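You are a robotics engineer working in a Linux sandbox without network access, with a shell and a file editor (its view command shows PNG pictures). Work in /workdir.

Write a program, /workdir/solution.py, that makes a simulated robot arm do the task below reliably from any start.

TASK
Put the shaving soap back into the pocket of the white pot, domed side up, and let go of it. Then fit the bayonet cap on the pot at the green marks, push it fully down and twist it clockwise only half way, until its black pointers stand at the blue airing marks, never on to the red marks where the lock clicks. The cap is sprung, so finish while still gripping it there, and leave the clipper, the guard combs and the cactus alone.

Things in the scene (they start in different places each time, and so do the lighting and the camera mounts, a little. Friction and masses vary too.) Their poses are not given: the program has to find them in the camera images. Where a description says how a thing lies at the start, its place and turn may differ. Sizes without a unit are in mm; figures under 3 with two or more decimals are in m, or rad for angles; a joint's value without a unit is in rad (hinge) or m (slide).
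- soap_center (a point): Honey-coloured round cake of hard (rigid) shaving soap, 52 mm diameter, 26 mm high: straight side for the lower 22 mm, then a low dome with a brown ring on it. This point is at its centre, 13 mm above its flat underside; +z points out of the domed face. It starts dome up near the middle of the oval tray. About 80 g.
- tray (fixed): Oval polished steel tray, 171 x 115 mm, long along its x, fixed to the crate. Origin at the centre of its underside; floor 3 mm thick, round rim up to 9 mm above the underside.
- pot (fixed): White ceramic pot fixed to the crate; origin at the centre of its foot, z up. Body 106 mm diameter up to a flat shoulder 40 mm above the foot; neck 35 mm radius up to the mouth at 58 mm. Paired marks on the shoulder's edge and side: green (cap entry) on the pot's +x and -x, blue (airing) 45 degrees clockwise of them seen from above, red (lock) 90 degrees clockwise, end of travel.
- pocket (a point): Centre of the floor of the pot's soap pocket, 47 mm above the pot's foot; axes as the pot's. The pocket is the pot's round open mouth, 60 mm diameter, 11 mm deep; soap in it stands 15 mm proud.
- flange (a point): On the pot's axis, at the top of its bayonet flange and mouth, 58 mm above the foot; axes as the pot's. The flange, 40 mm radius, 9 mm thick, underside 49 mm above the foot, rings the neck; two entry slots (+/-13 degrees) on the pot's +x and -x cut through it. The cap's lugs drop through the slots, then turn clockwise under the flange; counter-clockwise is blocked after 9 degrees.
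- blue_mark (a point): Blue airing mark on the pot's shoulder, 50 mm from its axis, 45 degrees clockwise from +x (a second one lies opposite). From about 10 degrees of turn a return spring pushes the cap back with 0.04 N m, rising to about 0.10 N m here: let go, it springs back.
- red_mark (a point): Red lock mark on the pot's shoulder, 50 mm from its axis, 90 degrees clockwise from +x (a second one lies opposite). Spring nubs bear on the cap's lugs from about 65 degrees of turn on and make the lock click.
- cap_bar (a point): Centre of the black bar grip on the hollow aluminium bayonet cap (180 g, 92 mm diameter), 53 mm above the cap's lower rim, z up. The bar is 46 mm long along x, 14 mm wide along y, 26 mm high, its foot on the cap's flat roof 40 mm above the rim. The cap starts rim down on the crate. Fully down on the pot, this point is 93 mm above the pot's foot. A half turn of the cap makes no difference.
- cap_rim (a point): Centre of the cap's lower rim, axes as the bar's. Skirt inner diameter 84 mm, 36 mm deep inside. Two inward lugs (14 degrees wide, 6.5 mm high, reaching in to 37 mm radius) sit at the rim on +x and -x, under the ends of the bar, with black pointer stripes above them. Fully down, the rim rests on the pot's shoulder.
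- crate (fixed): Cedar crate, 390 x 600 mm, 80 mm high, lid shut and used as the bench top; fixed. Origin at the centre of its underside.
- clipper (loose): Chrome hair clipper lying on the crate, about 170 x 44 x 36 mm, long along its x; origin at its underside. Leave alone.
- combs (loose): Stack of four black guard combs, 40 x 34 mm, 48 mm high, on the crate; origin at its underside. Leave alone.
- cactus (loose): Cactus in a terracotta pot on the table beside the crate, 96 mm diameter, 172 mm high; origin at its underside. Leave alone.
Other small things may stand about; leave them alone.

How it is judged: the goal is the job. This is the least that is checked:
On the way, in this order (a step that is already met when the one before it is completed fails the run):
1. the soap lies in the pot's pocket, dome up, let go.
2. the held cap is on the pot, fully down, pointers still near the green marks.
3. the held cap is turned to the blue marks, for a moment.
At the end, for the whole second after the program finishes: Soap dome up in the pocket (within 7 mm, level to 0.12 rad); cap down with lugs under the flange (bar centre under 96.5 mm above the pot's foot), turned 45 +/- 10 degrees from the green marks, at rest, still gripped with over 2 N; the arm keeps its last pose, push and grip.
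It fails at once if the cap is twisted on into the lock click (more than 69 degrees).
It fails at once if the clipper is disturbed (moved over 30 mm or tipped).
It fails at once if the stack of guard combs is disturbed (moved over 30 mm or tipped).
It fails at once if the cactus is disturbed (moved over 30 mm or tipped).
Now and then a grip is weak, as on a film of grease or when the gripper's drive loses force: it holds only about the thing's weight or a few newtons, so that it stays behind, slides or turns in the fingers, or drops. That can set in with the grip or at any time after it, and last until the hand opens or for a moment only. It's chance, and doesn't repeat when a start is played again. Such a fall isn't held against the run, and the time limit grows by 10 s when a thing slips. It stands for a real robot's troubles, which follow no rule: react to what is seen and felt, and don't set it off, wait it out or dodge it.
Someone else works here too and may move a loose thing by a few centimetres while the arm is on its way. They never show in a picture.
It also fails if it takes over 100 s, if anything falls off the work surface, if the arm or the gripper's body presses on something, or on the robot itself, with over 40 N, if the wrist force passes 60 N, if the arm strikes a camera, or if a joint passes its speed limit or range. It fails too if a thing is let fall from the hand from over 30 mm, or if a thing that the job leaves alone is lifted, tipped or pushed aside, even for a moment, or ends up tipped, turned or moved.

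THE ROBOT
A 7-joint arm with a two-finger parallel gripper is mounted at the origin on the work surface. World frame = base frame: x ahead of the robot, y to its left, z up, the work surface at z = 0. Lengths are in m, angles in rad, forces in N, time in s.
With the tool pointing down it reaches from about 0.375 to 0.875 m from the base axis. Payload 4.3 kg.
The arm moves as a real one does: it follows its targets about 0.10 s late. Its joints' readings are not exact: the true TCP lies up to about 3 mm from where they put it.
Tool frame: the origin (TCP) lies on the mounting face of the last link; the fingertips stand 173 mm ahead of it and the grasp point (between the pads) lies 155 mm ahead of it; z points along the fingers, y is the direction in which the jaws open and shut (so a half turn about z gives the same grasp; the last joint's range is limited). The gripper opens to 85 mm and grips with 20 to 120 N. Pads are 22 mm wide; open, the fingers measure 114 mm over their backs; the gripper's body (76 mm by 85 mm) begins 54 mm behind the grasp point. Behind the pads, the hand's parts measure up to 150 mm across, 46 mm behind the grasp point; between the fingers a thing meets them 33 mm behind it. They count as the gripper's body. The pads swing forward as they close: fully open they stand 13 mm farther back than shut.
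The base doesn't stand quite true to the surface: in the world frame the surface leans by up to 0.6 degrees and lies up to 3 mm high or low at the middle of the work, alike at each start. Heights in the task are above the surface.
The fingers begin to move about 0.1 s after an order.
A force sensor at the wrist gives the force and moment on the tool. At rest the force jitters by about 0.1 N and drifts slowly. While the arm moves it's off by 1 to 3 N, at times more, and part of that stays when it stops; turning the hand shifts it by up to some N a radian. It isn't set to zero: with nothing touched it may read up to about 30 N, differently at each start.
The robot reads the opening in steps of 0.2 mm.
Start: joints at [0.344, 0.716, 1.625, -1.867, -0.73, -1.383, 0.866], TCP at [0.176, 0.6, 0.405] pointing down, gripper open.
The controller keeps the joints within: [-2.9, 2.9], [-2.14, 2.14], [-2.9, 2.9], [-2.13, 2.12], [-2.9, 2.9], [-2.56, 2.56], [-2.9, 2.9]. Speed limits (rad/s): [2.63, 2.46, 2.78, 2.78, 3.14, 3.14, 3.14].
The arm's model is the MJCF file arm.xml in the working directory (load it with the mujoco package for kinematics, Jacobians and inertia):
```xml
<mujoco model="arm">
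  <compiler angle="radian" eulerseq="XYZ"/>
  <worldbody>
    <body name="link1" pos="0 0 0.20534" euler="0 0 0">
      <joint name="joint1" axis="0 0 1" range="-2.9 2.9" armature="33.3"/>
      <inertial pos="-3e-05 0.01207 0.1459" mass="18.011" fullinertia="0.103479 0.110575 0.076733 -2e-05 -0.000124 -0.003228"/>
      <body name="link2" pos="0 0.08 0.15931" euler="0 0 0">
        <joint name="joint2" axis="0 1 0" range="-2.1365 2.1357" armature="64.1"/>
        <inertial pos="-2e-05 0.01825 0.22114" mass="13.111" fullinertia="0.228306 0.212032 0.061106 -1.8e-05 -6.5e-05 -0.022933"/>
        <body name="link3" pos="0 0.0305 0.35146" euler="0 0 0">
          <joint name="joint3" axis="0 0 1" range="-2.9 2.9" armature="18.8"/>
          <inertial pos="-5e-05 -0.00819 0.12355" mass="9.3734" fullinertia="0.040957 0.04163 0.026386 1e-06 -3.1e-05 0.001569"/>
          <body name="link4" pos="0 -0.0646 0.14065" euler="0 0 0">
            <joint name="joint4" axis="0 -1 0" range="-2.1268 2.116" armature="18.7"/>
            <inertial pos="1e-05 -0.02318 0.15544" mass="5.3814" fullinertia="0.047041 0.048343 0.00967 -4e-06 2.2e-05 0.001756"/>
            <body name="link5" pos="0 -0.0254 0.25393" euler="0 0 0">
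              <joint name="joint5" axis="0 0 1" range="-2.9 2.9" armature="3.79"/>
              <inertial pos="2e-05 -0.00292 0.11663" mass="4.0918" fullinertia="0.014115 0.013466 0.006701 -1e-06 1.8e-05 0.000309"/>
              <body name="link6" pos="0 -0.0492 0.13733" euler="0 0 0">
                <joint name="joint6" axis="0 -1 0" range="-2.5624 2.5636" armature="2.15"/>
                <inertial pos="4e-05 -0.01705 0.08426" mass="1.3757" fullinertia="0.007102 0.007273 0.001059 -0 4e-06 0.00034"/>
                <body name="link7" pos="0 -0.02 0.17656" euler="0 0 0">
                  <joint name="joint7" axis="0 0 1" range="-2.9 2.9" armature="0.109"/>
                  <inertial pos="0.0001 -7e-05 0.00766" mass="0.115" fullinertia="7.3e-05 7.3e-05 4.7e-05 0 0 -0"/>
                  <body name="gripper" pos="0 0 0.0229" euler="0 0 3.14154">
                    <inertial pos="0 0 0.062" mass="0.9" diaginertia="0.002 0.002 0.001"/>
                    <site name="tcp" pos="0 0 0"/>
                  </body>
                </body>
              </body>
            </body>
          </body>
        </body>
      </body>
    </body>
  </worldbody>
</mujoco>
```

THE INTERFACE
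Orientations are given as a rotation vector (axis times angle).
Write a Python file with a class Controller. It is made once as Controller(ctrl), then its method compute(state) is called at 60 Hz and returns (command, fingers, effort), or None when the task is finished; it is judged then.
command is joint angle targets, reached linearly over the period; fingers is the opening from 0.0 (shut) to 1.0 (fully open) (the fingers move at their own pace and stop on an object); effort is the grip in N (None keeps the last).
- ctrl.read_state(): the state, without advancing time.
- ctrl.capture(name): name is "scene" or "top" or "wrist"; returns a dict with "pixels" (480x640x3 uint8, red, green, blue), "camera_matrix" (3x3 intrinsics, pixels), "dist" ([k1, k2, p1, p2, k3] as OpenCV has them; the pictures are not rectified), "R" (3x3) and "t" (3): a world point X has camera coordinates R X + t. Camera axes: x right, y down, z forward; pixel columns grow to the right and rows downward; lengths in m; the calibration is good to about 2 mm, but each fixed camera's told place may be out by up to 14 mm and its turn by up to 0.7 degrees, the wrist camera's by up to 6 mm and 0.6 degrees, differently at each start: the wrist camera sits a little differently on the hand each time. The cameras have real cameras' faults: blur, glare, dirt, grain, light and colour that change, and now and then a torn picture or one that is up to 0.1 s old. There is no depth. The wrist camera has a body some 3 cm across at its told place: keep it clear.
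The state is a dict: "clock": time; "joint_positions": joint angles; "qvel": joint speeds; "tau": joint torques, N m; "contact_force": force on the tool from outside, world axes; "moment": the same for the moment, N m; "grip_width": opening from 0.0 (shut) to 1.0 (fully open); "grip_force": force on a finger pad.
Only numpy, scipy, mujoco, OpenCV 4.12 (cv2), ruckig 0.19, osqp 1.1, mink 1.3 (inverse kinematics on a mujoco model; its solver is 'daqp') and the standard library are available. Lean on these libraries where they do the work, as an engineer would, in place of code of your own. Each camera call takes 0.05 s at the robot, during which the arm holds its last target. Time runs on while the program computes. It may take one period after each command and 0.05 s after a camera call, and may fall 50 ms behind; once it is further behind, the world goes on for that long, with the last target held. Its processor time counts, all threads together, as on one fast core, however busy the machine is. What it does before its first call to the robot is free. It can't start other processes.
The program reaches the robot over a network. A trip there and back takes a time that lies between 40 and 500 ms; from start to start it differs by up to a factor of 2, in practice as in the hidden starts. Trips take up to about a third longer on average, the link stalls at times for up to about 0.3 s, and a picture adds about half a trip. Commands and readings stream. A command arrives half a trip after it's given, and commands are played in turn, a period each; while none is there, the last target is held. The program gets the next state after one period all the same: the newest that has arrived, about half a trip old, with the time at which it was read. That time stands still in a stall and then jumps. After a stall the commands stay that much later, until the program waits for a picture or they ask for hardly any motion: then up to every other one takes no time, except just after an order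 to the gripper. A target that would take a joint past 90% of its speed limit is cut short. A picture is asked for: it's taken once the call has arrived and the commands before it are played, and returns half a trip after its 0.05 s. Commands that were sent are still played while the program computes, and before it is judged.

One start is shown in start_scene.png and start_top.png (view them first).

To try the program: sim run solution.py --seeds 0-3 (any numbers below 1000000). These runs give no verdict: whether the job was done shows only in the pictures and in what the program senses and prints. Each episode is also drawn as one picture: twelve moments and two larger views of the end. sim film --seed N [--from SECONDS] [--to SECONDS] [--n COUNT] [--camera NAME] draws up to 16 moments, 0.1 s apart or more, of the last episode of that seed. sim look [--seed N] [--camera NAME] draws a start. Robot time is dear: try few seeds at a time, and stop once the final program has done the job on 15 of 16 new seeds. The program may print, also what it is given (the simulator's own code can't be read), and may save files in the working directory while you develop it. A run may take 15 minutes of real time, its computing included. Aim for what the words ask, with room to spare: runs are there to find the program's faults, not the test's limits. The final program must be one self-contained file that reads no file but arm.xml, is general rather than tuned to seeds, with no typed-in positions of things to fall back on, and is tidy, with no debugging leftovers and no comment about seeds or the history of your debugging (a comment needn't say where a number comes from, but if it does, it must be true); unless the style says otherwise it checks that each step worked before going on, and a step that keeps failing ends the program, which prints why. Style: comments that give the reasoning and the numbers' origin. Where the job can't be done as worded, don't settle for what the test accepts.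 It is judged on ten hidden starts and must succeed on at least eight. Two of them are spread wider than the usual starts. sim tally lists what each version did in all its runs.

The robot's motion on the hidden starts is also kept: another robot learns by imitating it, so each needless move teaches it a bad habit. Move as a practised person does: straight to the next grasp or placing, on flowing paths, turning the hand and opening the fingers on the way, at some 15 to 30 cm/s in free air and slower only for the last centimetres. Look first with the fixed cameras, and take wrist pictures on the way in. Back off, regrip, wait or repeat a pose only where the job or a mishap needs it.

View /workdir/start_scene.png

View /workdir/start_top.png

```bash
cd /workdir; ls -la; sim --help; sim run --help; sim look --help; sim film --help; nproc; python -V; pip list 2>/dev/null
```

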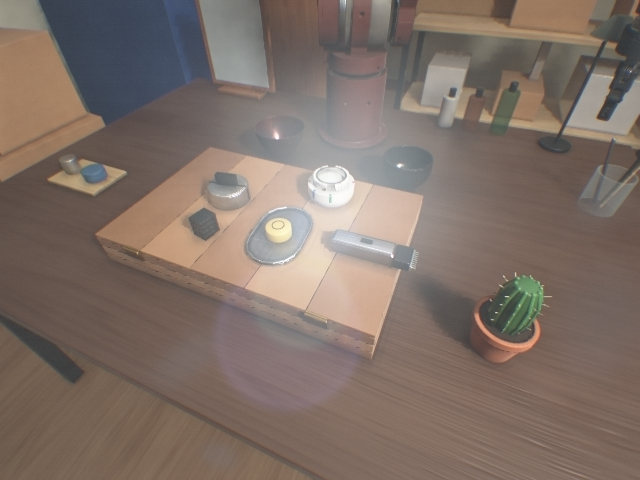

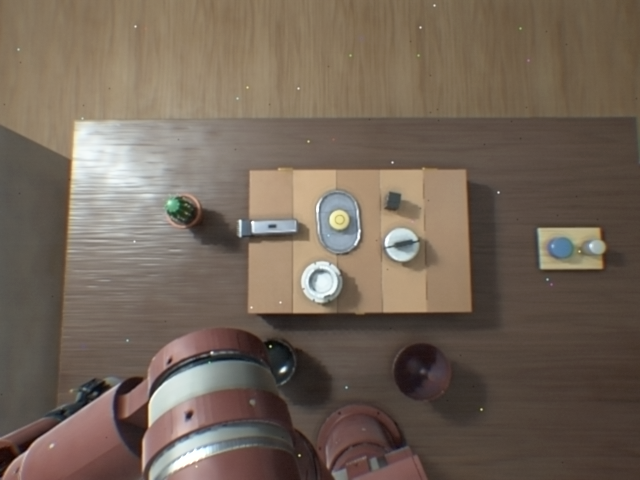

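```text
total 680
drwxr-xr-x  3 agent agent   4096 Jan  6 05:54 .
drwxr-xr-x 23 root  root    4096 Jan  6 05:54 ..
-rw-r--r--  1 agent agent   2425 Jan  1  1970 arm.xml
drwxr-xr-x  2 agent agent   4096 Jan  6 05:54 pics
-rw-r--r--  1 agent agent 354553 Jan  1  1970 start_scene.png
-rw-r--r--  1 agent agent 322237 Jan  1  1970 start_top.png
usage: sim [-h] {run,look,film,tally} ...

positional arguments:
  {run,look,film,tally}

options:
  -h, --help            show this help message and exit
usage: sim run [-h] [--seeds SEEDS] [--film] program

positional arguments:
  program

options:
  -h, --help     show this help message and exit
  --seeds SEEDS
  --film
usage: sim look [-h] [--seed SEED] [--camera CAMERA]

options:
  -h, --help       show this help message and exit
  --seed SEED
  --camera CAMERA
usage: sim film [-h] [--seed SEED] [--from START] [--to STOP] [--n N]
                [--camera CAMERA]

options:
  -h, --help       show this help message and exit
  --seed SEED
  --from START
  --to STOP
  --n N
  --camera CAMERA
4
Python 3.13.15
```

```bash
cd /workdir; ls pics; sim look --seed 1 --camera wrist; sim look --seed 1; sim look --seed 2 --camera top; sim tally; ls pics; cat arm.xml | head -5; python -c "import matplotlib, PIL; print('ok')"
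```

```text
picture: /workdir/pics/look_1.png
picture: /workdir/pics/look_2.png
picture: /workdir/pics/look_3.png
no runs yet
look_1.png
look_2.png
look_3.png
<mujoco model="arm">
  <compiler angle="radian" eulerseq="XYZ"/>
  <worldbody>
    <body name="link1" pos="0 0 0.20534" euler="0 0 0">
      <joint name="joint1" axis="0 0 1" range="-2.9 2.9" armature="33.3"/>
Traceback (most recent call last):
  File "<string>", line 1, in <module>
    import matplotlib, PIL; print('ok')
    ^^^^^^^^^^^^^^^^^^^^^^
ModuleNotFoundError: No module named 'matplotlib'
```

View /workdir/pics/look_1.png

View /workdir/pics/look_2.png

View /workdir/pics/look_3.png

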